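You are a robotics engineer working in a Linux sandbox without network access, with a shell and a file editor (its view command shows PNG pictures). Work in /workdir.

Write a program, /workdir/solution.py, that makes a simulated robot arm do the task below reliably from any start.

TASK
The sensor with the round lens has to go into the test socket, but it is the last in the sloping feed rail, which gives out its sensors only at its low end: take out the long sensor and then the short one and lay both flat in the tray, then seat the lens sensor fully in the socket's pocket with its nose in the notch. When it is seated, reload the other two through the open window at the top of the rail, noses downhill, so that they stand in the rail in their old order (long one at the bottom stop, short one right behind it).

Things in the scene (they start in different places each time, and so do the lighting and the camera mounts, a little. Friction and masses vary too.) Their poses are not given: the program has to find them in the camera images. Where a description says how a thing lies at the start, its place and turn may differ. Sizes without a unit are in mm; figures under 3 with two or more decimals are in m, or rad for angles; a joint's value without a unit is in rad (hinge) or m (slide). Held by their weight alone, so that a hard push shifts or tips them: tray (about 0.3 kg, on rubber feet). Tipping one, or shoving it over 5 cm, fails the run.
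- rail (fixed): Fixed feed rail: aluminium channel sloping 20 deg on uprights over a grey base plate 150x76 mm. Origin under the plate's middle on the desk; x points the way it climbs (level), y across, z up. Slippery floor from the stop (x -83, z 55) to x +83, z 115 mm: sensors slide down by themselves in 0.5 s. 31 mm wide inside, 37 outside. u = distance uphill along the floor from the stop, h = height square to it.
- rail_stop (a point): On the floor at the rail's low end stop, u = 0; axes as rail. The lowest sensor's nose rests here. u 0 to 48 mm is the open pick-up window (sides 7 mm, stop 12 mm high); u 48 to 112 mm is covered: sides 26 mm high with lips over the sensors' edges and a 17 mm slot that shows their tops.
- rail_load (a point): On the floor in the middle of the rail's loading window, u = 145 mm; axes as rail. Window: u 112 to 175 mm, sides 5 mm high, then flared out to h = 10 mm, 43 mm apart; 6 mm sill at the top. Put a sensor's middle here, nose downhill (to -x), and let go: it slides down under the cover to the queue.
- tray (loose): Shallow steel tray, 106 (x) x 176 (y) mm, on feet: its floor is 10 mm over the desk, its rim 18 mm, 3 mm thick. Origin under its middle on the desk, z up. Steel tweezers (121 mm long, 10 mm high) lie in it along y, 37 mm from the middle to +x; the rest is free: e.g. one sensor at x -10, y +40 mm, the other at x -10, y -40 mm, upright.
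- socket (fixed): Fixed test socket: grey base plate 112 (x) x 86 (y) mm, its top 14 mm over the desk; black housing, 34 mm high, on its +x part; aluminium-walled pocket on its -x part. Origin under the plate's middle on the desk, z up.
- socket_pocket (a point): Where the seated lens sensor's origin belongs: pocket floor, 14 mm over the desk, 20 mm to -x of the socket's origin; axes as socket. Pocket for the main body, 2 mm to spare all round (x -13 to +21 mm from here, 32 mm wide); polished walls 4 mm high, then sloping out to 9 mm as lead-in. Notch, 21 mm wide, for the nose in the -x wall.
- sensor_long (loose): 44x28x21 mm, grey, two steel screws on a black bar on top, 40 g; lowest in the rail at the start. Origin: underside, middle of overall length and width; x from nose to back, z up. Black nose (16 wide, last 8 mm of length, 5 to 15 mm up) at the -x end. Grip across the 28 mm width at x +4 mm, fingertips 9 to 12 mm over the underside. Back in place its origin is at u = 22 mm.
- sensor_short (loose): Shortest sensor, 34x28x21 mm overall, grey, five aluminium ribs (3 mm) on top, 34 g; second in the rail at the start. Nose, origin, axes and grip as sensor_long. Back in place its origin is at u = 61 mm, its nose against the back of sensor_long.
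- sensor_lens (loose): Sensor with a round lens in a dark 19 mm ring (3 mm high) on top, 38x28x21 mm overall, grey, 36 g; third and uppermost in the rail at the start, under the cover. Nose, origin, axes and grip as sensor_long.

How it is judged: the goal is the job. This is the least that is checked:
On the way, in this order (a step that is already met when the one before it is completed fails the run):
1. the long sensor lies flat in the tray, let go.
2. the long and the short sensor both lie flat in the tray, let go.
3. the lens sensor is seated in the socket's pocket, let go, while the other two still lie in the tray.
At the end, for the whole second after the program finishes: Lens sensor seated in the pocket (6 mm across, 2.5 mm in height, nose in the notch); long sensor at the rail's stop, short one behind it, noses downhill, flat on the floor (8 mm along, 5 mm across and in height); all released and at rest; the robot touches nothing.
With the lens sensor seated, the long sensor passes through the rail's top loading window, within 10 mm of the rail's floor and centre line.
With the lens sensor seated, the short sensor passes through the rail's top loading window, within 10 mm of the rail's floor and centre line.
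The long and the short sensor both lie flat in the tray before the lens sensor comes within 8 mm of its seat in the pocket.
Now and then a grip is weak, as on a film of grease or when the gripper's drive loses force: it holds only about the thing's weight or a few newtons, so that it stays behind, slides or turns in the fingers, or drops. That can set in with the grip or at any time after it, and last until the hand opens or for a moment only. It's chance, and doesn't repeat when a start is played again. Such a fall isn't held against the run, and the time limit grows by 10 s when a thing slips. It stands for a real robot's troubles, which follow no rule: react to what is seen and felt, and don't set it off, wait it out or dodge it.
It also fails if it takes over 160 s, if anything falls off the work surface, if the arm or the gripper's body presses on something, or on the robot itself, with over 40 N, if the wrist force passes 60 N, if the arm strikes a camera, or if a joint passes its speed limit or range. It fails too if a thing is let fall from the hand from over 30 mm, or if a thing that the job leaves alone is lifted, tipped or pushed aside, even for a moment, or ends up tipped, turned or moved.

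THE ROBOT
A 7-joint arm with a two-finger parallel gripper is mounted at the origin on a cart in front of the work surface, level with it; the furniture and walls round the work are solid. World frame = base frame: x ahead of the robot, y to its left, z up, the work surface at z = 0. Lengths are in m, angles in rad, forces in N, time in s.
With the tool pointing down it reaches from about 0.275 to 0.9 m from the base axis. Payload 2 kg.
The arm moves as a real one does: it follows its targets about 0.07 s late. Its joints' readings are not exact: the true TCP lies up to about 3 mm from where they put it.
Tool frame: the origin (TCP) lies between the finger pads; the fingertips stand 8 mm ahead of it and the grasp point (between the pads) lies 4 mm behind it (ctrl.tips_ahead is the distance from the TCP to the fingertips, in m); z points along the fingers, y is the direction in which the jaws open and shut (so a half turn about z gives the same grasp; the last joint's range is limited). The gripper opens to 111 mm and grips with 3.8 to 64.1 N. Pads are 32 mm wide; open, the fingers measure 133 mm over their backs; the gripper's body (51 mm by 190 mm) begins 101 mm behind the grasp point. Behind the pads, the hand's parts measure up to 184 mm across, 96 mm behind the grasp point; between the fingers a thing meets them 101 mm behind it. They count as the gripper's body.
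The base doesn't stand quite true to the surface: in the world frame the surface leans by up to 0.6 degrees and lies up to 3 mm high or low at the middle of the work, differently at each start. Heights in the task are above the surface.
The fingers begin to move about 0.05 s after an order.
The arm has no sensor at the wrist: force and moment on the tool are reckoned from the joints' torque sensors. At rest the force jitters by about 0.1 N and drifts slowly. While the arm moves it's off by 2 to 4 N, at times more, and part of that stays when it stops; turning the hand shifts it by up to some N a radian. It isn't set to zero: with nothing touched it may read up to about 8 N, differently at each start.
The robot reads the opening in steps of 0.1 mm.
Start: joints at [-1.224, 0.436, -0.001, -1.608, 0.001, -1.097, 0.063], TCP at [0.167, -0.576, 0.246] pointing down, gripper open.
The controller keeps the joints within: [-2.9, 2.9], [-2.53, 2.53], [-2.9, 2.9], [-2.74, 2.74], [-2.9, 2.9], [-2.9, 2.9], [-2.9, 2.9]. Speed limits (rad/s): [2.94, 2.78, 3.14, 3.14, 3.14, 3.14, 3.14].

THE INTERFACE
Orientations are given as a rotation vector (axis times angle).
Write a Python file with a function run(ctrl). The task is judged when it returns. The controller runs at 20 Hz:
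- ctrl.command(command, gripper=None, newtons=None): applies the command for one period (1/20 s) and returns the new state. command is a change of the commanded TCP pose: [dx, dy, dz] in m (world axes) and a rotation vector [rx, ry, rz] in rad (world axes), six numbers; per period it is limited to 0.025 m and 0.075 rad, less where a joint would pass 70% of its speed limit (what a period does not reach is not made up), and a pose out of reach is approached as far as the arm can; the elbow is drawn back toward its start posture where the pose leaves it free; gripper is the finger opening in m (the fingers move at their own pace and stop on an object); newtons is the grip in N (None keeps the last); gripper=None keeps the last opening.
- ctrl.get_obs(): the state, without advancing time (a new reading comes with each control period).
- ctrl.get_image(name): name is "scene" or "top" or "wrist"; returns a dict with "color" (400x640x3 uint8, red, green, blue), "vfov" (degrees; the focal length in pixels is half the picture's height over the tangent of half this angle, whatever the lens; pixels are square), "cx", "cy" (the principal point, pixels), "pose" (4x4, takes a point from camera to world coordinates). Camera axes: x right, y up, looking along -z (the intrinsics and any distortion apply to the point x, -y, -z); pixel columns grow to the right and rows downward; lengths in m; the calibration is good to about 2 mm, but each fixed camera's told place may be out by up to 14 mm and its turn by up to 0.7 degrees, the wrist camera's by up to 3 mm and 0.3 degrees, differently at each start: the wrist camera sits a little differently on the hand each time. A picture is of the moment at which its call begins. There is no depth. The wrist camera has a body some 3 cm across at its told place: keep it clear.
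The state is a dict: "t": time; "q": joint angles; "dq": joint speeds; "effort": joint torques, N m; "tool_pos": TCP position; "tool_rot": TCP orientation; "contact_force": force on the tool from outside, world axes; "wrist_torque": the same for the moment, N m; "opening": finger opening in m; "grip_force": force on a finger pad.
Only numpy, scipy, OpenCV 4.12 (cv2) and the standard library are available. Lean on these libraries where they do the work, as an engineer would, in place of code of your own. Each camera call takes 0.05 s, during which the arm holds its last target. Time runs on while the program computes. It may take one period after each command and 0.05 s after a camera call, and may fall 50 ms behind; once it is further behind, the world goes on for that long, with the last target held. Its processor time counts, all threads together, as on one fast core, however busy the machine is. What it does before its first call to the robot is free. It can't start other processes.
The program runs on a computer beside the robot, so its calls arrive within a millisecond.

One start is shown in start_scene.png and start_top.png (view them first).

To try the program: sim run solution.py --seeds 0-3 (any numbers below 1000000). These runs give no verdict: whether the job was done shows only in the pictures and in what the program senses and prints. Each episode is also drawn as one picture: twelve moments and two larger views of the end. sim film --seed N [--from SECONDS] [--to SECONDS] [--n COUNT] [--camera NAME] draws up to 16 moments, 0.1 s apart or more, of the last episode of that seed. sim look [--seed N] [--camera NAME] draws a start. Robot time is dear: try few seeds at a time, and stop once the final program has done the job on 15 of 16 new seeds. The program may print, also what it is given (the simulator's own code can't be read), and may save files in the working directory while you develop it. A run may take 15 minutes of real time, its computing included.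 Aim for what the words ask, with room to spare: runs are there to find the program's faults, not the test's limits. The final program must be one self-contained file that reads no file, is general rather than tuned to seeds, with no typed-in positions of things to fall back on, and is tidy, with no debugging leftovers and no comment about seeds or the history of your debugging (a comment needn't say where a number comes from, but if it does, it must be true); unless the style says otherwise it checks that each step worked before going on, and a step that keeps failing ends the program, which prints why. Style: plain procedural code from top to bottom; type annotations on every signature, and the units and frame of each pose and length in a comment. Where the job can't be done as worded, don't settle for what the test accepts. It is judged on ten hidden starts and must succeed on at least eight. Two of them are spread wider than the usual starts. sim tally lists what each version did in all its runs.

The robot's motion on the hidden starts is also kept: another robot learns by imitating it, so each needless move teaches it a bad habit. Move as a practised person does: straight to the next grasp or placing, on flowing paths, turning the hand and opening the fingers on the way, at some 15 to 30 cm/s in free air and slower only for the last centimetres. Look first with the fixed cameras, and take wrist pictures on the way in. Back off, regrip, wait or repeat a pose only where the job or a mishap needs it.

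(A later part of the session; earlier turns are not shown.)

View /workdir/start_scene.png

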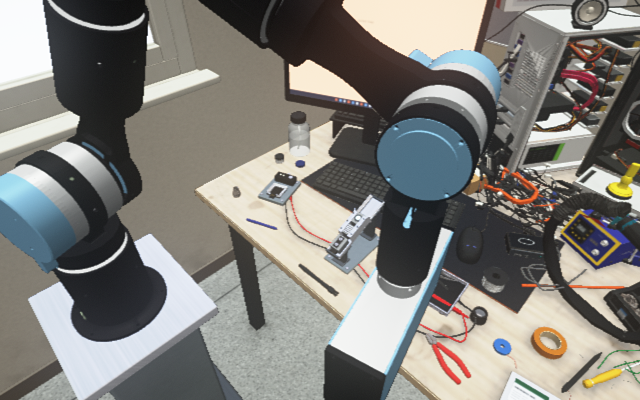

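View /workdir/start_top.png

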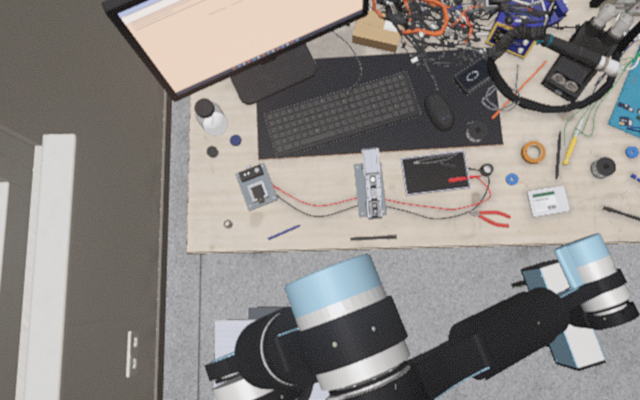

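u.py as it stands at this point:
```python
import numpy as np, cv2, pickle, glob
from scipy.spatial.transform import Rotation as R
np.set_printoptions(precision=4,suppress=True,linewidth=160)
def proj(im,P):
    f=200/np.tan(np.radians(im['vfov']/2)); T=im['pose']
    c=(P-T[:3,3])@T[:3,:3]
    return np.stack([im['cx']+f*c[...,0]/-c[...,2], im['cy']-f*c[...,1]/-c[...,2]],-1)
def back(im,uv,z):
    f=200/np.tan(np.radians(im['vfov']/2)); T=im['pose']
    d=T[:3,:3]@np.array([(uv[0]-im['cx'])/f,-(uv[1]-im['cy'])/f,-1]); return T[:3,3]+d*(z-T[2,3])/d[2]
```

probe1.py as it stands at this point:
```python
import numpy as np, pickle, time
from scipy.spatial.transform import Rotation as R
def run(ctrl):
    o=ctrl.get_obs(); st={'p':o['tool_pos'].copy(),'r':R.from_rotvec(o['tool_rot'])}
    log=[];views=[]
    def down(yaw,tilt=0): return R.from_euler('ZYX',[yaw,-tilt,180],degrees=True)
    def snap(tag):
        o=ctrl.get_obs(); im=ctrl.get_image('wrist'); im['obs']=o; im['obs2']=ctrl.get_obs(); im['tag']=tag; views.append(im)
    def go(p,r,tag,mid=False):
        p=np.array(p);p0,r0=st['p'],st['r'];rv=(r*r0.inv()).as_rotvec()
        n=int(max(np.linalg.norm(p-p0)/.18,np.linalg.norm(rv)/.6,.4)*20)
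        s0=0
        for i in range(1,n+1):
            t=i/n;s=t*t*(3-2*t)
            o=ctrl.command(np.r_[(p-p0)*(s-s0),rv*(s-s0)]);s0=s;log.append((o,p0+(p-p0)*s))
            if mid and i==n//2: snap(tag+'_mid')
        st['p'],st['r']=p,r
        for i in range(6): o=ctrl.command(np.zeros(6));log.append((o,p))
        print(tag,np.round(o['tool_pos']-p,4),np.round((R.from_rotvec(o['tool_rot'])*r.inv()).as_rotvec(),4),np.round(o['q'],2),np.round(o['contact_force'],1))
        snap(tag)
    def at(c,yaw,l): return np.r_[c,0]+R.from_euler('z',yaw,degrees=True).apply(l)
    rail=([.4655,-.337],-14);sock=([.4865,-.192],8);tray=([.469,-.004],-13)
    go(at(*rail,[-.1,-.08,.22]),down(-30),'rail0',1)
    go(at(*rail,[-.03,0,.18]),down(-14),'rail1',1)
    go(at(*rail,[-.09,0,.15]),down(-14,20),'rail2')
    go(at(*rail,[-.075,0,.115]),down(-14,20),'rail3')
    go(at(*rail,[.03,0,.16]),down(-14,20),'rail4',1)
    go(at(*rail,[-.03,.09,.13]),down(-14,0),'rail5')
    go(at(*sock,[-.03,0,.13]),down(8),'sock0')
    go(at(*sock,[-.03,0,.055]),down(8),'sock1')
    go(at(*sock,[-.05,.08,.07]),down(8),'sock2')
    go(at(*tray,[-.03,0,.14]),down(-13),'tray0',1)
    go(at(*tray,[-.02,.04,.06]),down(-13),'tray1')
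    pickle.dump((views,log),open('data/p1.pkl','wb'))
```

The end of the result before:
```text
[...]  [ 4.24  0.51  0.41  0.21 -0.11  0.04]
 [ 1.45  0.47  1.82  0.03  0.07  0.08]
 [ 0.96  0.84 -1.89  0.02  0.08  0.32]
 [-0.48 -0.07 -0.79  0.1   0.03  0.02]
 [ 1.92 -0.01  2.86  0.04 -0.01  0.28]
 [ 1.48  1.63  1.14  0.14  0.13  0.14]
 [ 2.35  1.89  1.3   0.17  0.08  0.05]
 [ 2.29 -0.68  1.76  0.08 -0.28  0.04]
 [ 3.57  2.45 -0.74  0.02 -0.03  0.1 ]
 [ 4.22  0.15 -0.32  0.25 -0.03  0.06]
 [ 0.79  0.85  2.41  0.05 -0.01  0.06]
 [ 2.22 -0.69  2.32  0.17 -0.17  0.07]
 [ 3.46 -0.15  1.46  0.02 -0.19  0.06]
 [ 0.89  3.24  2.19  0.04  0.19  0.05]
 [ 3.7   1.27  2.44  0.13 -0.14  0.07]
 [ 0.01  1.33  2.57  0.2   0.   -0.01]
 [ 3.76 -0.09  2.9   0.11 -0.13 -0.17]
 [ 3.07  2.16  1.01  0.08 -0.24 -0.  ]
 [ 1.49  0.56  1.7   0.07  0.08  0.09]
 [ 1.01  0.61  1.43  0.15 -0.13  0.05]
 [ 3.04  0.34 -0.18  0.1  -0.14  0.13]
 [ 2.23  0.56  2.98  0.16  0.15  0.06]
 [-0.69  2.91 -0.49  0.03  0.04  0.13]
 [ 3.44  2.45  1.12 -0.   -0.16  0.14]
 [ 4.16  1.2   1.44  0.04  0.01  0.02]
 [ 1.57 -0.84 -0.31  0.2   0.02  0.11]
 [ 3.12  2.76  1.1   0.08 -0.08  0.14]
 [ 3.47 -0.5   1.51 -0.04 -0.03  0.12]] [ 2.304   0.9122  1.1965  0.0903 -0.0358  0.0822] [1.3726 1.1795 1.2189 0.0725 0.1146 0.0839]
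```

```bash
cd /workdir; mkdir -p src; cat > src/1_head.py <<'E'
"""Put the lens sensor from the feed rail into the test socket, then reload the rail.

Conventions
- Lengths are in m, angles in rad, forces in N and times in s, unless a comment says mm or px.
- A pose is a 4x4 matrix that takes points from a thing's own frame to the frame named for it.
- World frame: the robot's base, z up. Tool frame: at the TCP, z along the fingers, y along the
  jaws' travel, x toward the wrist camera. The things' own frames are those of the task.
- Floor frame: on the rail's floor at its stop, x uphill (u), y across, z square to the floor (h).
"""
from dataclasses import dataclass, field
from typing import Any, NamedTuple, Sequence

import cv2
import numpy as np
from scipy.ndimage import gaussian_filter1d
from scipy.spatial.transform import Rotation

Array = np.ndarray
Numbers = Sequence[float] | np.ndarray

MM = 0.001  # m

# The things, as the task describes them.
SLOPE = np.radians(20)  # rad, of the rail's floor
LENGTH = {"long": 44 * MM, "short": 34 * MM, "lens": 38 * MM}  # m, along a sensor's x
WIDTH, HEIGHT = 28 * MM, 21 * MM  # m, along a sensor's y and z


class Face(NamedTuple):
    """A flat, convex patch of a thing's surface."""
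    corners: Array  # mm, the thing's frame, anticlockwise as seen from outside
    colour: Numbers  # red, green, blue when it faces up
    exact: bool  # whether its edges are sure enough to measure a pose by


class Shape(NamedTuple):
    """A thing's faces in painting order, and points on its exact edges (m, the thing's frame)."""
    corners: Array
    normals: Array
    colours: Array
    edge_points: Array
    edge_tangents: Array
    edge_faces: Array


class View(NamedTuple):
    """A picture and where it was taken from."""
    picture: Array  # red, green, blue, 0 to 255
    camera: Array  # pose, world frame, m
    focal: float  # px
    centre: Array  # px, the principal point
    hidden: list[Array]  # px, outlines of what the hand covers


# ---------------------------------------------------------------- poses

def pose_of(place: Numbers = (0, 0, 0), turn: Numbers = (0, 0, 0)) -> Array:
    """The pose with this origin (m) and rotation vector (rad), both in the same frame."""
    pose = np.eye(4)
    pose[:3, :3] = cv2.Rodrigues(np.array(turn, float))[0]
    pose[:3, 3] = place
    return pose


def apply(pose: Array, points: Numbers) -> Array:
    """Points (m) taken from a pose's own frame to the frame it is given in."""
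    return np.asarray(points) @ pose[:3, :3].T + pose[:3, 3]


def seen_from(frame: Array, pose: Array) -> Array:
    """A pose (m) expressed in the frame of another; both are given in the same frame."""
    return np.linalg.solve(frame, pose)


def turn_of(pose: Array) -> Array:
    """A pose's rotation vector (rad), in the frame the pose is given in."""
    return Rotation.from_matrix(pose[:3, :3]).as_rotvec()


def change(start: Array, end: Array) -> Array:
    """Shift (m) and rotation vector (rad) from one pose to another, in their common frame."""
    return np.r_[end[:3, 3] - start[:3, 3], turn_of(end[:3, :3] @ start[:3, :3].T)]


def changed(pose: Array, step: Array) -> Array:
    """A pose after a shift (m) and a turn on the spot (rad), in the frame it is given in."""
    result = pose_of(pose[:3, 3] + step[:3], step[3:])
    result[:3, :3] = result[:3, :3] @ pose[:3, :3]
    return result


FLOOR = pose_of((-83 * MM, 0, 55 * MM), (0, -SLOPE, 0))  # the floor frame, rail frame, m
POCKET = pose_of((-20 * MM, 0, 14 * MM))  # the seated lens sensor, socket frame, m

E
cat > src/2_shapes.py <<'E'

# ---------------------------------------------------------------- what the things look like

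DESK, PLATE, STEEL = (195, 178, 150), (128, 138, 142), (150, 153, 160)
ALUMINIUM, CASING, DARK, BLACK = (200, 198, 198), (85, 90, 95), (58, 61, 66), (28, 28, 30)
CORNERS = 12  # per face; one with fewer repeats its last


def patch(x: Numbers, y: Numbers, z: float, colour: Numbers, exact: bool = False) -> list[Face]:
    """An upward rectangle over these ranges (mm, the thing's frame)."""
    (x0, x1), (y0, y1) = sorted(x), sorted(y)
    return [Face(np.array([(x0, y0, z), (x1, y0, z), (x1, y1, z), (x0, y1, z)]), colour, exact)]


def disc(centre: Numbers, radius: float, colour: Numbers, exact: bool = False) -> list[Face]:
    """An upward disc (mm, the thing's frame)."""
    angles = np.linspace(0, 2 * np.pi, CORNERS, endpoint=False)
    rim = radius * np.c_[np.cos(angles), np.sin(angles), 0 * angles]
    return [Face(rim + centre, colour, exact)]


def ramp(corners: Sequence[Numbers], colour: Numbers, exact: bool = False) -> list[Face]:
    """The upper side of a sloping patch with these corners (mm, the thing's frame)."""
    points = np.array(corners, float)
    upward = np.cross(points[1] - points[0], points[2] - points[1])[2] > 0
    return [Face(points if upward else points[::-1], colour, exact)]


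def box(x: Numbers, y: Numbers, z: Numbers, colour: Numbers, exact: bool = False) -> list[Face]:
    """A box over these ranges (mm, the thing's frame), as its -x, +x, -y, +y, -z, +z faces."""
    (x0, x1), (y0, y1), (z0, z1) = sorted(x), sorted(y), sorted(z)
    points = np.array([(a, b, c) for a in (x0, x1) for b in (y0, y1) for c in (z0, z1)], float)
    sides = [0, 1, 3, 2], [4, 6, 7, 5], [0, 4, 5, 1], [2, 3, 7, 6], [0, 2, 6, 4], [1, 5, 7, 3]
    return [Face(points[side], colour, exact) for side in sides]


def moved(faces: list[Face], pose: Array, exact: bool = True) -> list[Face]:
    """The faces of a part that has this pose (m) in the frame of the whole."""
    return [Face(apply(pose, f.corners * MM) / MM, f.colour, f.exact and exact) for f in faces]


def sensor_faces(name: str) -> list[Face]:
    """A sensor (mm, its own frame)."""
    half = LENGTH[name] / 2 / MM
    body = box((8 - half, half), (-14, 14), (0, 18), CASING, True)
    faces = body[:1] + box((-half, 8 - half), (-8, 8), (5, 15), BLACK, True) + body[5:]
    if name == "long":
        faces += box((-10, 18), (-6, 6), (18, 20), BLACK, True)
        faces += disc((-3.5, 0, 21), 4, STEEL, True) + disc((11.5, 0, 21), 4, STEEL, True)
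    elif name == "short":
        for x in np.linspace(-4.8, 12.8, 5):
            faces += box((x - 1.1, x + 1.1), (-11, 11), (18, 21), ALUMINIUM, True)
    else:
        faces += disc((4, 0, 21), 9.5, DARK) + disc((4, 0, 21), 6.2, (195, 212, 212), True)
    return faces + body[1:5]


def queue_poses(queue: Sequence[str]) -> list[Array]:
    """Where these sensors rest in the rail, lowest first (floor frame, m)."""
    backs = np.cumsum([LENGTH[name] for name in queue])  # m, from the stop
    return [pose_of((back - LENGTH[name] / 2, 0, 0)) for name, back in zip(queue, backs)]


def rail_faces(queue: Sequence[str]) -> list[Face]:
    """The rail with these sensors in it (mm, rail frame; the channel is laid out in the floor frame)."""
    base = box((-75, 75), (-38, 38), (0, 8), PLATE, True)
    base += box((-72, -42), (-16, 16), (8, 12), DARK) + box((42, 72), (-16, 16), (8, 12), DARK)
    base += box((-63, -51), (-12, 12), (12, 55), DARK) + box((51, 63), (-12, 12), (12, 97), DARK)
    channel = patch((0, 176), (-15.5, 15.5), 0, ALUMINIUM)
    channel += box((176, 180), (-18.5, 18.5), (-3, 6), DARK, True)
    channel += box((-4, 0), (-18.5, 18.5), (-3, 12), DARK)
    lips = []
    for side in (-1, 1):
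        inner, outer, flare = 15.5 * side, 18.5 * side, 22 * side
        channel += box((0, 48), (inner, outer), (-3, 7), ALUMINIUM)
        channel += box((112, 176), (inner, outer), (-3, 5), ALUMINIUM)
        channel += ramp([(112, inner, 5), (176, inner, 5), (176, flare, 10), (112, flare, 10)],
                        ALUMINIUM)
        channel += box((48, 112), (inner, outer), (-3, 26), ALUMINIUM)
        lips += patch((48, 112), (8.5 * side, outer), 26, ALUMINIUM, True)
        for u in (55, 80, 105):
            lips += disc((u, 15.5 * side, 26.5), 2, DARK, True)
    for name, pose in zip(queue, queue_poses(queue)):
        channel += moved(sensor_faces(name), pose, exact=False)
    return base + moved(channel + lips, FLOOR)


def socket_faces() -> list[Face]:
    """The socket (mm, its own frame)."""
    faces = box((-56, 56), (-43, 43), (0, 14), PLATE, True)
    faces += patch((-51, -39), (-8, 8), 14, BLACK, True) + patch((-39, 1), (-16, 16), 14, BLACK)
    faces += box((1, 5), (-20, 20), (14, 18), ALUMINIUM, True)[:1]
    for side in (-1, 1):
        inner, outer, notch = 16 * side, 22 * side, 10.5 * side
        faces += box((-37, 5), (inner, 20 * side), (14, 18), ALUMINIUM, True)
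        faces += ramp([(-33, inner, 18), (1, inner, 18), (7, outer, 23), (-39, outer, 23)],
                      ALUMINIUM, True)
        faces += ramp([(-33, notch, 18), (-33, inner, 18), (-39, outer, 23), (-39, notch, 23)],
                      ALUMINIUM)
    faces += ramp([(1, -16, 18), (1, 16, 18), (7, 22, 23), (7, -22, 23)], ALUMINIUM, True)
    faces += box((20, 48), (-33, 33), (14, 34), BLACK, True)
    faces += disc((34, 17, 35), 2.6, ALUMINIUM, True) + disc((34, 6, 35), 2.6, ALUMINIUM, True)
    return faces + disc((34, -19, 37), 6.2, STEEL, True)


def tray_faces() -> list[Face]:
    """The tray with the tweezers in it (mm, its own frame)."""
    faces = patch((-50, 50), (-85, 85), 10, STEEL) + patch((-49, 49), (-84, 84), 10, BLACK, True)
    faces += patch((30, 31.5), (-50, 60), 18, STEEL) + patch((41, 42.5), (-55, 60), 18, STEEL)
    for side in (-1, 1):
        faces += box((50 * side, 53 * side), (-88, 88), (8, 18), STEEL, True)
        faces += box((-53, 53), (85 * side, 88 * side), (8, 18), STEEL, True)
    return faces


def shape_of(faces: list[Face]) -> Shape:
    """Faces packed for drawing, with a point about every 2 mm along their exact edges."""
    corners = MM * np.array([np.pad(f.corners, ((0, CORNERS - len(f.corners)), (0, 0)), "edge")
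                             for f in faces])
    normals = np.cross(corners[:, 1] - corners[:, 0], corners[:, 2] - corners[:, 1])
    normals /= np.linalg.norm(normals, axis=1, keepdims=True)
    points, tangents, owners = [], [], []
    for index, face in enumerate(faces):
        if face.exact:
            for start, end in zip(face.corners, np.roll(face.corners, -1, axis=0)):
                length = np.linalg.norm(end - start)  # mm
                count = int(np.clip(length / 2, 1, 30))
                points += list(np.linspace(start, end, 2 * count + 1)[1::2] * MM)
                tangents += [(end - start) / length] * count
                owners += [index] * count
    colours = np.array([f.colour for f in faces], np.float32)
    return Shape(corners, normals, colours, np.array(points), np.array(tangents), np.array(owners))

E
cat > src/3_vision.py <<'E'

# ---------------------------------------------------------------- finding things in pictures

def project(view: View, points: Array) -> Array:
    """The pixels (column, row) of points in the world frame (m)."""
    local = (points - view.camera[:3, 3]) @ view.camera[:3, :3]
    return view.centre + view.focal * local[..., :2] * (1, -1) / np.maximum(-local[..., 2:], MM)


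def unproject(view: View, pixel: Numbers, height: float) -> Array:
    """The point (world frame, m) that a pixel shows, if it lies at this world height (m)."""
    ray = view.camera[:3, :3] @ np.r_[(pixel - view.centre) * (1, -1) / view.focal, -1]
    return view.camera[:3, 3] + ray * (height - view.camera[2, 3]) / ray[2]


def sample(picture: Array, pixels: Array, how: int = cv2.INTER_LINEAR) -> Array:
    """A picture's values at a table of pixels (column, row)."""
    return cv2.remap(picture, pixels.astype(np.float32), None, how, borderMode=cv2.BORDER_REPLICATE)


def draw(view: View, shape: Shape, pose: Array, zoom: int) -> tuple[Array, Array]:
    """Which face of a thing at this pose (world frame, m) shows where, zoom times magnified.

    Returns the labels (0: background, 1: the hand, 2 on: the faces) and their first pixel.
    """
    corners = apply(pose, shape.corners)
    pixels = np.clip(project(view, corners), -200, 840)
    origin = np.floor(pixels.min(axis=(0, 1))) - 4
    columns, rows = (np.ceil(pixels.max(axis=(0, 1))) + 5 - origin).astype(int)
    labels = np.zeros((rows * zoom, columns * zoom), np.uint16)
    facing = np.sum(shape.normals @ pose[:3, :3].T * (view.camera[:3, 3] - corners[:, 0]), 1) > 0
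    outlines = [(pixels[i], int(i) + 2) for i in np.flatnonzero(facing)]
    for outline, label in outlines + [(outline, 1) for outline in view.hidden]:
        sixteenths = ((outline - origin + 0.5) * zoom - 0.5) * 16
        cv2.fillConvexPoly(labels, sixteenths.round().astype(np.int32), label, shift=4)
    return labels, origin


def palette(shape: Shape, pose: Array, background: Numbers) -> Array:
    """The colour of each of draw's labels for a thing at this pose (world frame), lit from above."""
    shade = 0.55 + 0.45 * np.clip(shape.normals @ pose[2, :3], 0, 1) ** 2
    return np.vstack([background, BLACK, shape.colours * shade[:, None]]).astype(np.float32)


def match(view: View, shape: Shape, pose: Array, reach: int,
          background: Numbers = DESK) -> tuple[float, Array]:
    """Slide a thing level from this pose, by up to reach px, to where it best fits the picture.

    Returns the correlation there and the pose; poses are in the world frame (m).
    """
    labels, origin = draw(view._replace(hidden=[]), shape, pose, 3)
    template = cv2.resize(palette(shape, pose, background).take(labels, axis=0), None,
                          fx=1 / 3, fy=1 / 3, interpolation=cv2.INTER_AREA)
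    template = cv2.GaussianBlur(template, (3, 3), 0.7)
    size = np.array(template.shape[1::-1]) + 2 * reach
    window = cv2.getRectSubPix(view.picture, size.tolist(), origin - reach + (size - 1) / 2)
    scores = cv2.matchTemplate(cv2.transform(window.astype(np.float32), LIGHT_AND_HUE),
                               cv2.transform(template, LIGHT_AND_HUE), cv2.TM_CCOEFF_NORMED)
    _, score, _, best = cv2.minMaxLoc(scores)
    middle = apply(pose, shape.edge_points.mean(axis=0))
    found = unproject(view, project(view, middle) + best - reach, middle[2])
    return score, pose_of(found - middle) @ pose


def find_edges(view: View, pixels: Array, normals: Array, contrasts: Array,
               reach: float) -> tuple[Array, Array]:
    """How far (px) along each normal the picture has its expected colour step, and whether at all."""
    offsets = np.arange(-reach - 1, reach + 1.01, 0.25)
    colours = sample(view.picture, pixels[:, None] + normals[:, None] * offsets[:, None],
                     cv2.INTER_CUBIC).astype(np.float32)
    weights = (contrasts / np.abs(contrasts).sum(axis=1, keepdims=True))[..., None]
    levels = (colours @ weights)[..., 0]
    light = (colours ** 2 @ weights)[..., 0]  # the lens blurs light, not gamma-coded levels
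    steps, offsets = light[:, 6:] - light[:, :-6], offsets[3:-3]
    best = np.argmax(steps * np.exp(-0.5 * (offsets / reach) ** 2 * (reach > 2)), axis=1)
    strength = (levels[:, 6:] - levels[:, :-6])[np.arange(len(best)), best]
    return offsets[best], (strength > 6) & (np.abs(offsets[best]) <= reach)


def edge_normals(view: View, points: Array, tangents: Array) -> tuple[Array, Array]:
    """The pixels of edge points (world frame, m), and the outward normals there in the picture."""
    pixels = project(view, points)
    along = project(view, points + tangents * MM) - pixels
    along /= np.linalg.norm(along, axis=1, keepdims=True) + 1e-9
    return pixels, along[:, ::-1] * (-1, 1)


def edge_rates(view: View, pose: Array, points: Array, normals: Array) -> Array:
    """How edge points (m, own frame) move along their normals: px per m and rad, own axes."""
    nudged = np.array([apply(pose @ nudge, points) for nudge in NUDGES])
    shifts = project(view, nudged) - project(view, apply(pose, points))
    return np.sum(shifts * normals, axis=2).T / NUDGE


def visible_edges(view: View, shape: Shape, pose: Array,
                  background: Numbers) -> tuple[Array, Array, Array]:
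    """Points (m, own frame), tangents and colour steps of the clean edges at a pose (world, m)."""
    labels, origin = draw(view, shape, pose, 3)
    pixels, normals = edge_normals(view, apply(pose, shape.edge_points),
                                   shape.edge_tangents @ pose[:3, :3].T)
    across = pixels[:, None] + normals[:, None] * np.array([-2, -0.6, 0.6, 2])[:, None]
    found = sample(labels, (across - origin + 0.5) * 3 - 0.5, cv2.INTER_NEAREST)
    colours = palette(shape, pose, background)[found]
    steps = np.linalg.norm(np.diff(colours, axis=1), axis=2)
    clean = (found[:, 1] == shape.edge_faces + 2) & (found[:, 2] < found[:, 1])
    clean &= (found != 1).all(axis=1) & (steps[:, 1] > 45 + steps[:, 0] + steps[:, 2])
    clean &= ((pixels > 4) & (pixels < np.array(view.picture.shape[1::-1]) - 5)).all(axis=1)
    contrasts = colours[:, 2] - colours[:, 1]
    return shape.edge_points[clean], shape.edge_tangents[clean], contrasts[clean]


def fit_edges(views: Sequence[View], edges: Sequence[tuple[Array, Array, Array]], pose: Array,
              spread: Array, reaches: Numbers) -> tuple[float, Array]:
    """Move a pose (world frame, m) until its edges lie on the pictures' edges.

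    spread: how far it may be out along and about its own axes (m, rad). reaches: how far to
    search in each round (px). Returns the share of the edge points that agree, and the pose.
    """
    total = np.zeros(6)
    agreement = 0.0
    for reach in reaches:
        rates, gaps, seen = [], [], []
        for view, (points, tangents, contrasts) in zip(views, edges):
            if len(points) < 12:
                continue
            pixels, normals = edge_normals(view, apply(pose, points), tangents @ pose[:3, :3].T)
            gap, found = find_edges(view, pixels, normals, contrasts, reach)
            rates.append(edge_rates(view, pose, points, normals))
            gaps.append(gap)
            seen.append(found)
        if not rates:
            break
        rates, gaps, seen = np.vstack(rates), np.concatenate(gaps), np.concatenate(seen)
        step = np.zeros(6)
        for tolerance in np.linspace(reach, reach / 4, 5):
            weights = seen / (1 + ((gaps - rates @ step) / tolerance) ** 2) ** 2
            step = np.linalg.solve((rates.T * weights) @ rates + np.diag(spread ** -2.0),
                                   (rates.T * weights) @ gaps - total / spread ** 2)
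        pose, total = pose @ pose_of(step[:3], step[3:]), total + step
        agreement = float(np.mean(seen & (np.abs(gaps - rates @ step) < 1)))
    return agreement, pose


def fit(views: Sequence[View], shape: Shape, pose: Array, spread: Array,
        background: Numbers = DESK, reaches: Numbers = (4, 2.5, 1.5)) -> tuple[float, Array]:
    """fit_edges for the edges that a thing shows at about this pose (world frame, m)."""
    edges = [visible_edges(view, shape, pose, background) for view in views]
    return fit_edges(views, edges, pose, spread, reaches)


def finger_edges(opening: float) -> tuple[Array, Array, Array]:
    """Points (m, tool frame), tangents and colour steps of the hand's outline at this opening (m)."""
    half = opening / 2 / MM
    corners = [((15.6, half + 9.1, 8), (15.6, half + 11.4, -80)),  # mm; a finger's back
               ((15.6, half + 4, 8), (15.6, half + 8.6, 8)),  # its tip
               ((-14.2, half - 0.15, 8), (14.2, half - 0.15, 8)),  # the four sides of its pad
               ((-14.2, half - 0.15, -50.3), (-14.2, half - 0.15, 8)),
               ((-14.2, half + 2.8, -50.3), (14.2, half + 2.8, -50.3)),
               ((14.2, half + 2.8, -50.3), (14.2, half + 2.8, 8))]
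    finger = np.array(corners)
    palm = [[(20.85, -50, -105), (20.85, 50, -105)]]  # mm
    lines = MM * np.vstack([finger, finger[:, ::-1] * (1, -1, 1), palm])
    spans = lines[:, 1] - lines[:, 0]
    points = lines[:, :1] + spans[:, None] * np.linspace(0.12, 0.88, 16)[:, None]
    tangents = np.repeat(spans / np.linalg.norm(spans, axis=1, keepdims=True), 16, axis=0)
    return points.reshape(-1, 3), tangents, -np.ones_like(tangents)


def hand_outlines(view: View, tool: Array, opening: float, holding: bool) -> list[Array]:
    """What the hand covers (px) at this tool pose (world frame, m) and opening (m)."""
    half = opening / 2 / MM
    blocks = [((-17, 17), (half - 1, half + 13), (-95, 9)),  # mm, tool frame
              ((-17, 17), (-half - 13, 1 - half), (-95, 9)),
              ((-26, 22), (-110, 110), (-150, -93))]
    if holding:
        blocks.append(((-28, 20), (-15, 15), (-3, 21)))
    outlines = []
    for ranges in blocks:
        corners = np.stack(np.meshgrid(*ranges), axis=-1).reshape(-1, 3) * MM
        outlines.append(cv2.convexHull(project(view, apply(tool, corners)).astype(np.float32))[:, 0])
    return outlines

LIGHT_AND_HUE = np.array([[0.3, 0.4, 0.3], [1.5, 0, -1.5]], np.float32)
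NUDGE = 1e-4
NUDGES = [pose_of(step[:3], step[3:]) for step in np.eye(6) * NUDGE]
E
cat > t1.py <<'E'
from u import *
import time
exec(''.join(open(f).read() for f in sorted(glob.glob('src/[123]*.py'))))
v,l=pickle.load(open('data/p1.pkl','rb'))
def tool(o): return pose_of(o['tool_pos'],o['tool_rot'])
def mk(im,cam=None): return View(im['color'],im['pose'] if cam is None else cam,200/np.tan(np.radians(im['vfov']/2)),np.array([im['cx'],im['cy']]),[])
d=pickle.load(open(sorted(glob.glob('data/p0*'))[0],'rb'))
w=mk(d['wrist']);a,T=fit_edges([w],[finger_edges(.11114)],tool(d['obs']),np.r_[[.004]*3,.002,.002,.004],(9,5,3,2,1.5))
mount=seen_from(T,w.camera);print(a,mount[:3,3]*1000-[83.2,-16,-187.7])
V=[]
for x in v:
    q=mk(x,tool(x['obs'])@mount);V.append(q._replace(hidden=hand_outlines(q,tool(x['obs']),.111,False)))
def overlay(view,shape,pose,k=6,bg=DESK):
    lab,o=draw(view,shape,pose,k);o=o.astype(int);h,w=np.array(lab.shape)//k
    im=cv2.resize(cv2.getRectSubPix(view.picture,(int(w),int(h)),o+(np.array([w,h])-1)/2),None,fx=k,fy=k,interpolation=cv2.INTER_CUBIC)[...,::-1].copy()
    pal=palette(shape,pose,bg)[lab].sum(2);e=(np.abs(pal-np.roll(pal,1,0))>10)|(np.abs(pal-np.roll(pal,1,1))>10);im[e]=(0,200,255)
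    P,Tn,C=visible_edges(view,shape,pose,bg)
    if len(P):
      px,n=edge_normals(view,apply(pose,P),Tn@pose[:3,:3].T);g,ok=find_edges(view,px,n,C,2)
      for p,nn,gg,oo in zip(px,n,g,ok): cv2.circle(im,tuple(((p+nn*gg*oo-o+.5)*k).astype(int).tolist()),2,(0,255,0) if oo else (0,0,255),-1)
    return im
def hcat(L):
    h=max(i.shape[0] for i in L);return np.hstack([np.pad(i,((0,h-i.shape[0]),(0,0),(0,0))) for i in L])
S={'rail':(shape_of(rail_faces(['long','short','lens'])),pose_of([.4655,-.337,0],[0,0,np.radians(-14)]),[1,2,3,4,5,6,7,8],[5,8,3]),
'sock':(shape_of(socket_faces()),pose_of([.4865,-.192,0],[0,0,np.radians(8)]),[3,5,8,9,10,11,12,13],[10,12]),
'tray':(shape_of(tray_faces()),pose_of([.469,-.004,0],[0,0,np.radians(-13)]),[8,9,11,12,13,14],[12])}
spread=np.r_[.02,.02,.01,.01,.01,.2]
FIT={}
for n,(sh,p0,idx,show) in S.items():
    out={}
    for i in idx:
        t=time.process_time();s,p=match(V[i],sh,p0,35);t1=time.process_time();a,p=fit([V[i]],sh,p,spread);t2=time.process_time();FIT[n,i]=p
        if __name__=='__main__':print(n,i,round(s,2),round(a,2),(p[:3,3]*1000).round(1),np.degrees(turn_of(p)).round(2),round(t1-t,3),round(t2-t1,3))
        out[i]=overlay(V[i],sh,p)
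    if __name__=='__main__':cv2.imwrite(f'o_{n}.png',hcat([out[i] for i in show]))
E
OMP_NUM_THREADS=1 OPENBLAS_NUM_THREADS=1 python3 t1.py
```

View /workdir/o_rail.png

View /workdir/o_sock.png

```text
0.9855769230769231 [ 3.3885 -0.4545  1.5707]
rail 1 0.66 0.9 [ 464.7 -330.8   -0.8] [  0.49  -0.12 -12.95] 0.016 0.006
rail 2 0.78 0.95 [ 464.4 -332.1    0.2] [  0.29  -0.03 -13.23] 0.008 0.006
rail 3 0.88 0.93 [ 464.6 -332.3    0.1] [  0.71  -0.02 -13.02] 0.005 0.004
rail 4 0.71 0.86 [ 465.6 -333.4    0.2] [  0.42   0.11 -12.96] 0.005 0.004
rail 5 0.73 0.85 [ 465.6 -333.7   -0. ] [  0.4    0.15 -12.92] 0.006 0.004
rail 6 0.8 0.88 [ 465.4 -333.9   -1. ] [  0.49   0.22 -12.92] 0.005 0.004
rail 7 0.47 0.93 [ 465.3 -334.5    0.1] [  0.39  -0.08 -12.97] 0.005 0.004
rail 8 0.69 0.93 [ 465.7 -333.5   -0.8] [  0.35   0.02 -12.95] 0.007 0.004
sock 3 0.8 0.78 [ 480.7 -186.9    1.3] [-0.01  0.91 10.17] 0.005 0.005
sock 5 0.78 0.66 [ 482.2 -188.5    0.3] [ 0.07  0.04 10.51] 0.004 0.004
sock 8 0.77 0.78 [ 482.4 -188.     0.2] [ 0.16  0.94 10.04] 0.004 0.004
sock 9 0.88 0.72 [ 482.6 -188.4    0.5] [ 0.12  0.34 10.1 ] 0.004 0.004
sock 10 0.87 0.62 [ 483.  -189.    -0.7] [0.28 0.88 9.95] 0.004 0.004
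sock 11 0.82 0.58 [ 483.8 -189.2   -2.9] [-0.03  1.48  9.81] 0.004 0.004
sock 12 0.86 0.55 [ 484.5 -188.2   -1.3] [0.13 1.1  9.51] 0.004 0.004
sock 13 0.84 0.62 [ 485.8 -186.     0.6] [0.3  0.42 9.91] 0.005 0.004
tray 8 0.88 0.78 [458.6  -2.1   5.5] [  0.69   0.06 -11.7 ] 0.006 0.004
tray 9 0.88 0.88 [458.8  -1.7   4.7] [  0.63  -0.01 -11.72] 0.006 0.004
tray 11 0.89 0.92 [459.6  -1.    3.1] [  0.7   -0.37 -11.87] 0.009 0.004
tray 12 0.9 0.78 [459.6   1.8  -0. ] [ -0.07   0.54 -11.58] 0.006 0.003
tray 13 0.9 0.72 [461.    0.7   2.7] [  0.13  -0.14 -11.72] 0.005 0.004
tray 14 0.86 0.96 [461.4  -0.2   1.6] [  0.38   0.41 -11.61] 0.006 0.003
```

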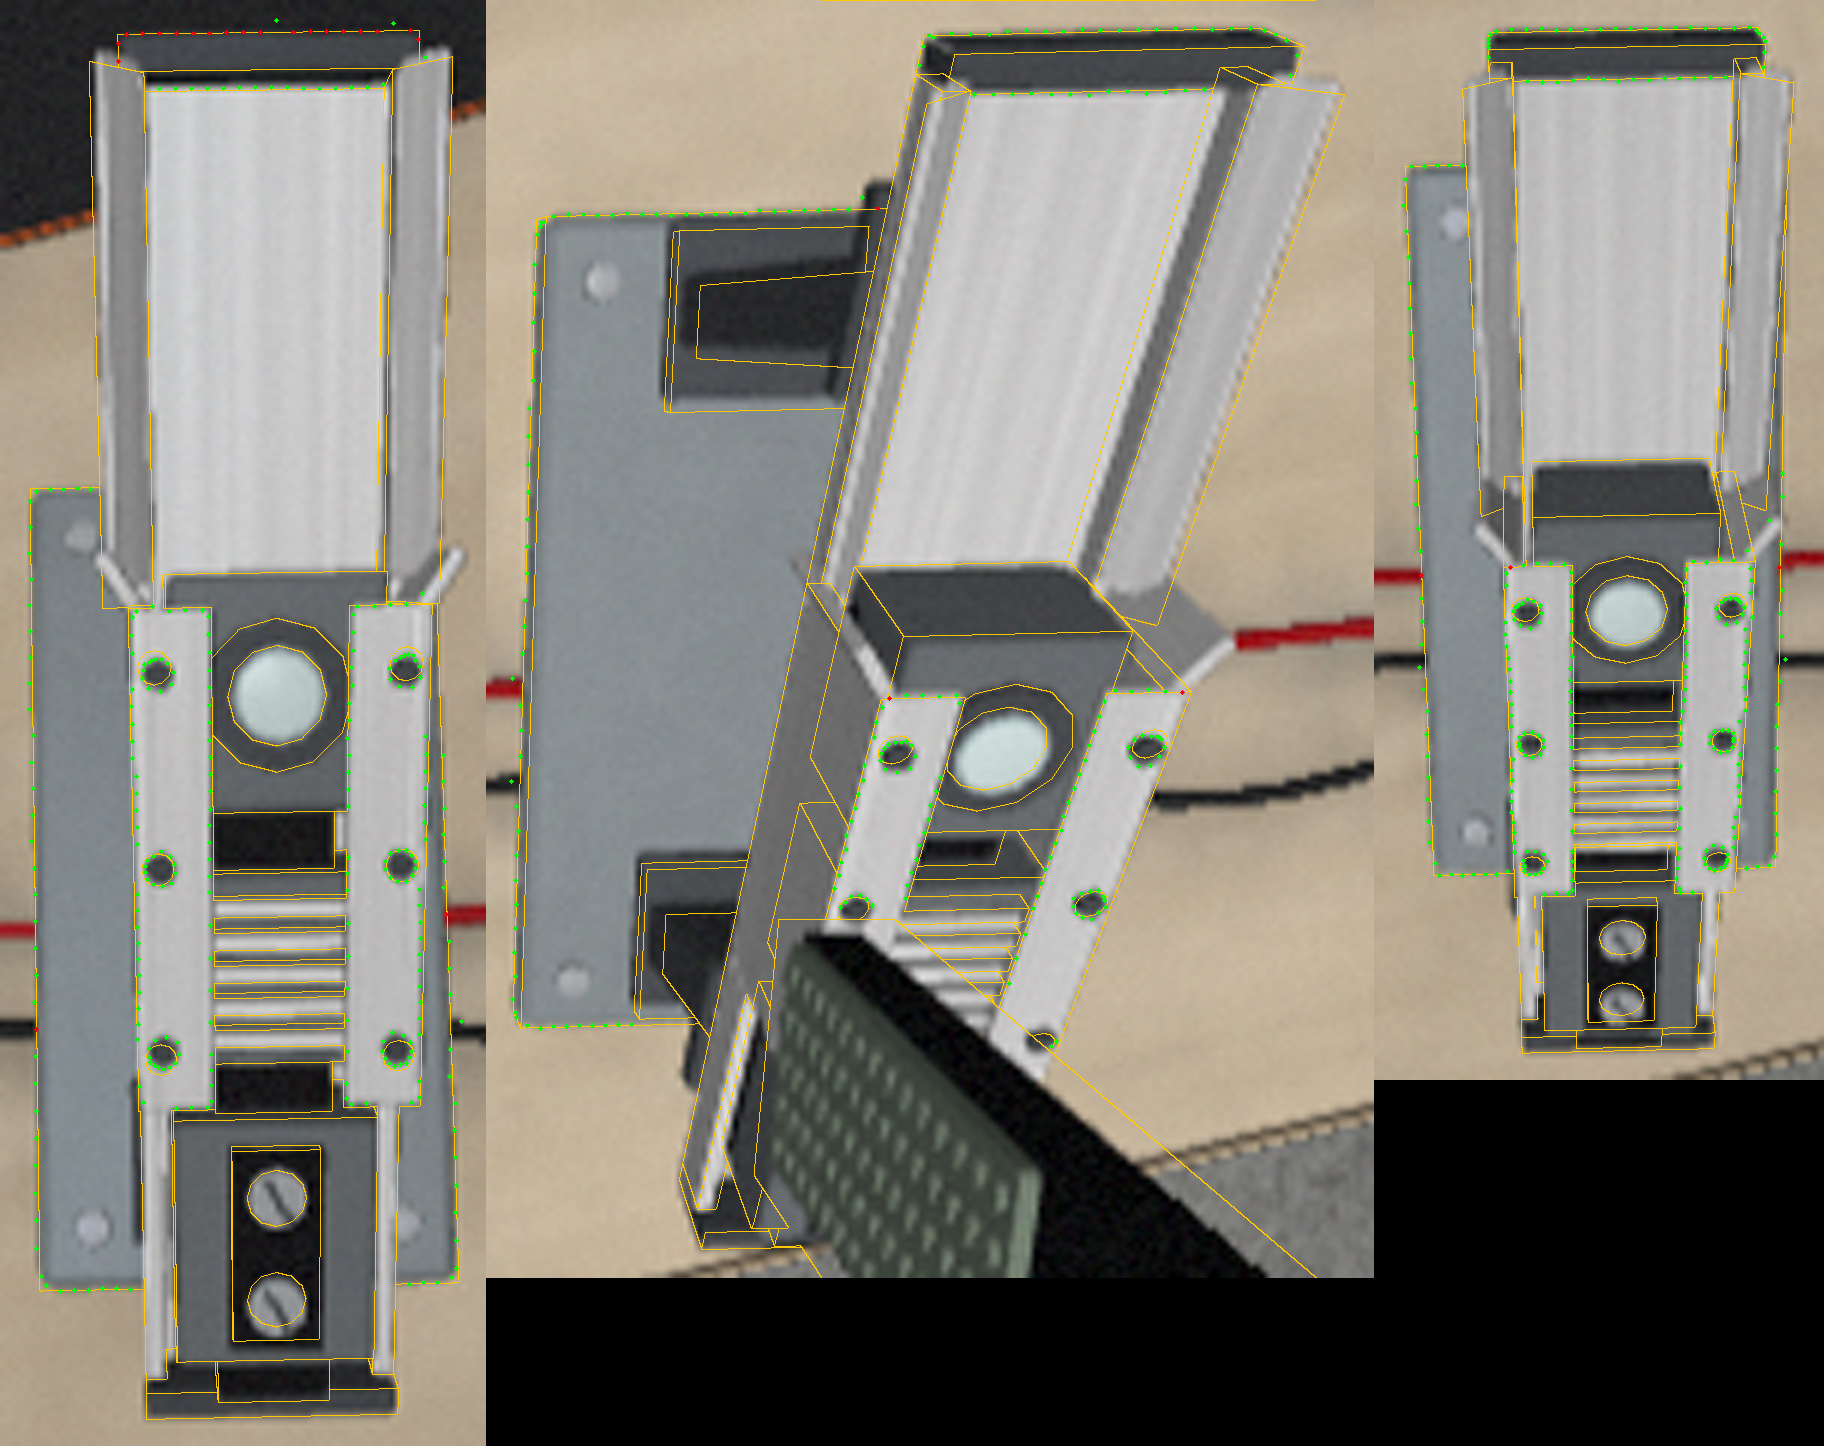

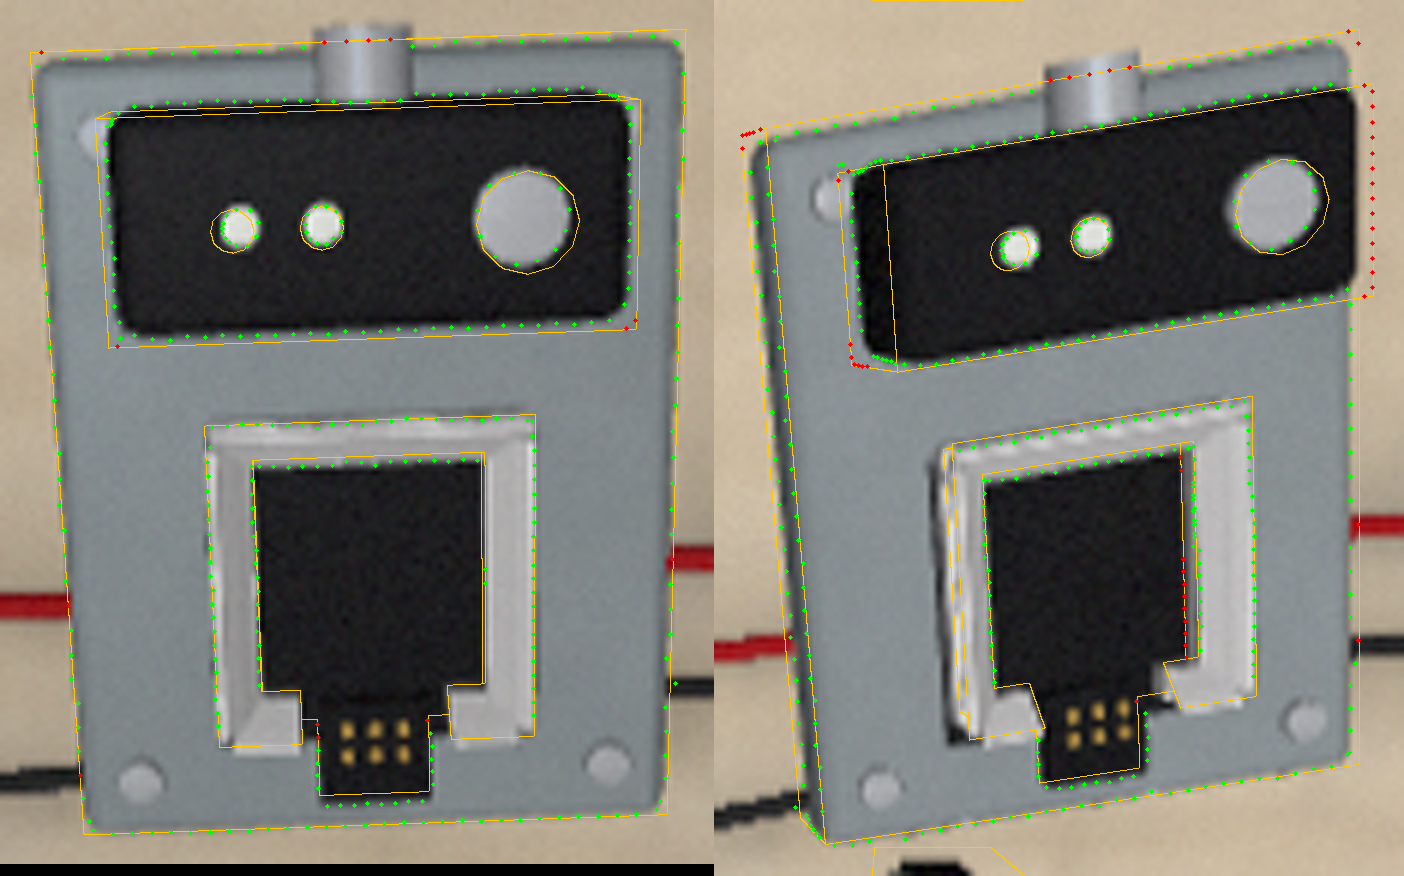

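```bash
cd /workdir; cat > t2.py <<'E'
from t1 import *
def sock(g):
    pz,hx0,hx1,hy,hz,cx0,cy,cz,ro,lx,l1,l2,lz,lr,ky,kz,kr=g
    faces = box((-56, 56), (-43, 43), (2, pz), PLATE, True)
    faces += patch((cx0, -39), (-cy, cy), cz, BLACK, True) + patch((-39, 1), (-16, 16), 14, BLACK)
    faces += box((1, 5), (-20, 20), (14, 18), ALUMINIUM, True)[:1]
    for side in (-1, 1):
        inner, outer, notch = 16 * side, (16+ro) * side, 10.5 * side
        faces += box((-37, 5), (inner, 20 * side), (14, 18), ALUMINIUM, True)
        faces += ramp([(-33, inner, 18), (1, inner, 18), (1+ro, outer, 23), (-33-ro, outer, 23)],ALUMINIUM, True)
        faces += ramp([(-33, notch, 18), (-33, inner, 18), (-33-ro, outer, 23), (-33-ro, notch, 23)],ALUMINIUM)
    faces += ramp([(1, -16, 18), (1, 16, 18), (1+ro, 16+ro, 23), (1+ro, -16-ro, 23)], ALUMINIUM, True)
    faces += box((hx0,hx1), (-hy, hy), (14, hz), BLACK, True)
    faces += disc((lx, l1, lz), lr, ALUMINIUM, True) + disc((lx, l2, lz), lr, ALUMINIUM, True)
    return faces + disc((lx, ky, kz), kr, STEEL, True)
def tray(g):
    mx,my,ix,iy,ox,oy,z0,z1=g
    faces = patch((-50, 50), (-85, 85), 10, STEEL) + patch((-mx, mx), (-my, my), 10, BLACK, True)
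    faces += patch((30, 31.5), (-50, 60), 18, STEEL) + patch((41, 42.5), (-55, 60), 18, STEEL)
    for side in (-1, 1):
        faces += box((ix * side, ox * side), (-oy, oy), (z0, z1), STEEL, True)
        faces += box((-ox, ox), (iy * side, oy * side), (z0, z1), STEEL, True)
    return faces
def calib(fn,g,views,poses,bg=DESK,sig=1.5):
    g=np.array(g,float)+np.random.RandomState(0).rand(len(g))*.05;g0=g.copy();poses=list(poses);n=len(g);m=len(views)
    for it in range(6):
        sh=shape_of(fn(g));dP=np.array([(shape_of(fn(g+e*1e-5)).edge_points-sh.edge_points)/1e-5 for e in np.eye(n)])
        A=[];b=[]
        for k,(vw,p) in enumerate(zip(views,poses)):
            P,Tn,C=visible_edges(vw,sh,p,bg);idx=[np.flatnonzero((sh.edge_points==q).all(1)&(sh.edge_tangents==t).all(1))[-1] for q,t in zip(P,Tn)]
            px,N=edge_normals(vw,apply(p,P),Tn@p[:3,:3].T);gap,ok=find_edges(vw,px,N,C,2)
            J=np.zeros((len(P),n+6*m));J[:,:n]=np.array([((project(vw,apply(p,P+d[idx]*.01))-px)*N).sum(1)/.01 for d in dP]).T
            J[:,n+6*k:n+6*k+6]=edge_rates(vw,p,P,N);w=ok/(1+(gap/(1.5 if it<2 else .7))**2)
            A.append(J*w[:,None]);b.append(gap*w)
        rms=np.sqrt(np.mean(np.concatenate(b)**2))
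        A.append(np.eye(n,n+6*m)/sig);b.append((g0-g)/sig)
        X=np.array([np.r_[seen_from(poses[0],p)[:3,3],turn_of(seen_from(poses[0],p))] for p in poses]);s=np.r_[[.001]*3,[.003]*3]
        A.append(np.c_[np.zeros((6*m,n)),np.kron(np.eye(m)-1/m,np.diag(1/s))]);b.append((-(X-X.mean(0))/s).ravel())
        x=np.linalg.lstsq(np.vstack(A),np.concatenate(b),rcond=None)[0];g+=x[:n];poses=[p@pose_of(d[:3],d[3:]) for p,d in zip(poses,x[n:].reshape(-1,6))]
    print(rms,g.round(1))
    for p in poses:print((p[:3,3]*1000).round(1),np.degrees(turn_of(p)).round(2))
if __name__=='__main__':
  for nm,fn,g in (('sock',sock,[11.5,20,49,32,32,-52,8,16,6.1,34,16,6,35,2.5,-18,37,6]),('tray',tray,[49,84,50,85,53,88,8,18])):
    idx=S[nm][2];calib(fn,g,[V[i] for i in idx],[FIT[nm,i] for i in idx])
E
OMP_NUM_THREADS=1 OPENBLAS_NUM_THREADS=1 python3 t2.py
```

View /workdir/o_tray.png

```text
0.9855769230769231 [ 3.3885 -0.4545  1.5707]
0.21207306815377994 [ 12.5  21.7  49.7  31.7  32.8 -51.1   8.5  15.6   6.1  35.7  16.3   6.2  35.8   2.4 -18.   36.8   5.8]
[ 480.4 -186.6   -0.1] [ 0.84  0.45 10.  ]
[ 482.1 -188.3   -0.9] [ 0.84  0.49 10.07]
[ 481.8 -188.     0.3] [0.85 0.48 9.97]
[ 482.1 -188.3    0.5] [0.87 0.45 9.95]
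[ 482.2 -188.9   -0.1] [0.89 0.47 9.92]
[ 483.1 -188.8   -1.4] [0.9  0.5  9.91]
[ 483.6 -188.4   -1.5] [0.88 0.51 9.88]
[ 484.4 -187.9   -2.4] [0.9  0.49 9.86]
0.20047577483935297 [49.2 84.  50.5 85.7 53.  88.1  7.6 17.2]
[458.1   0.3   3.4] [  0.91   0.03 -11.8 ]
[458.3  -0.1   2.7] [  0.85   0.03 -11.82]
[459.7  -1.    2.7] [  0.86   0.03 -11.87]
[459.6   1.    0.1] [  0.71   0.08 -11.81]
[461.1   0.4   1.9] [  0.81   0.04 -11.79]
[461.2  -0.2   1.5] [  0.74  -0.01 -11.79]
```

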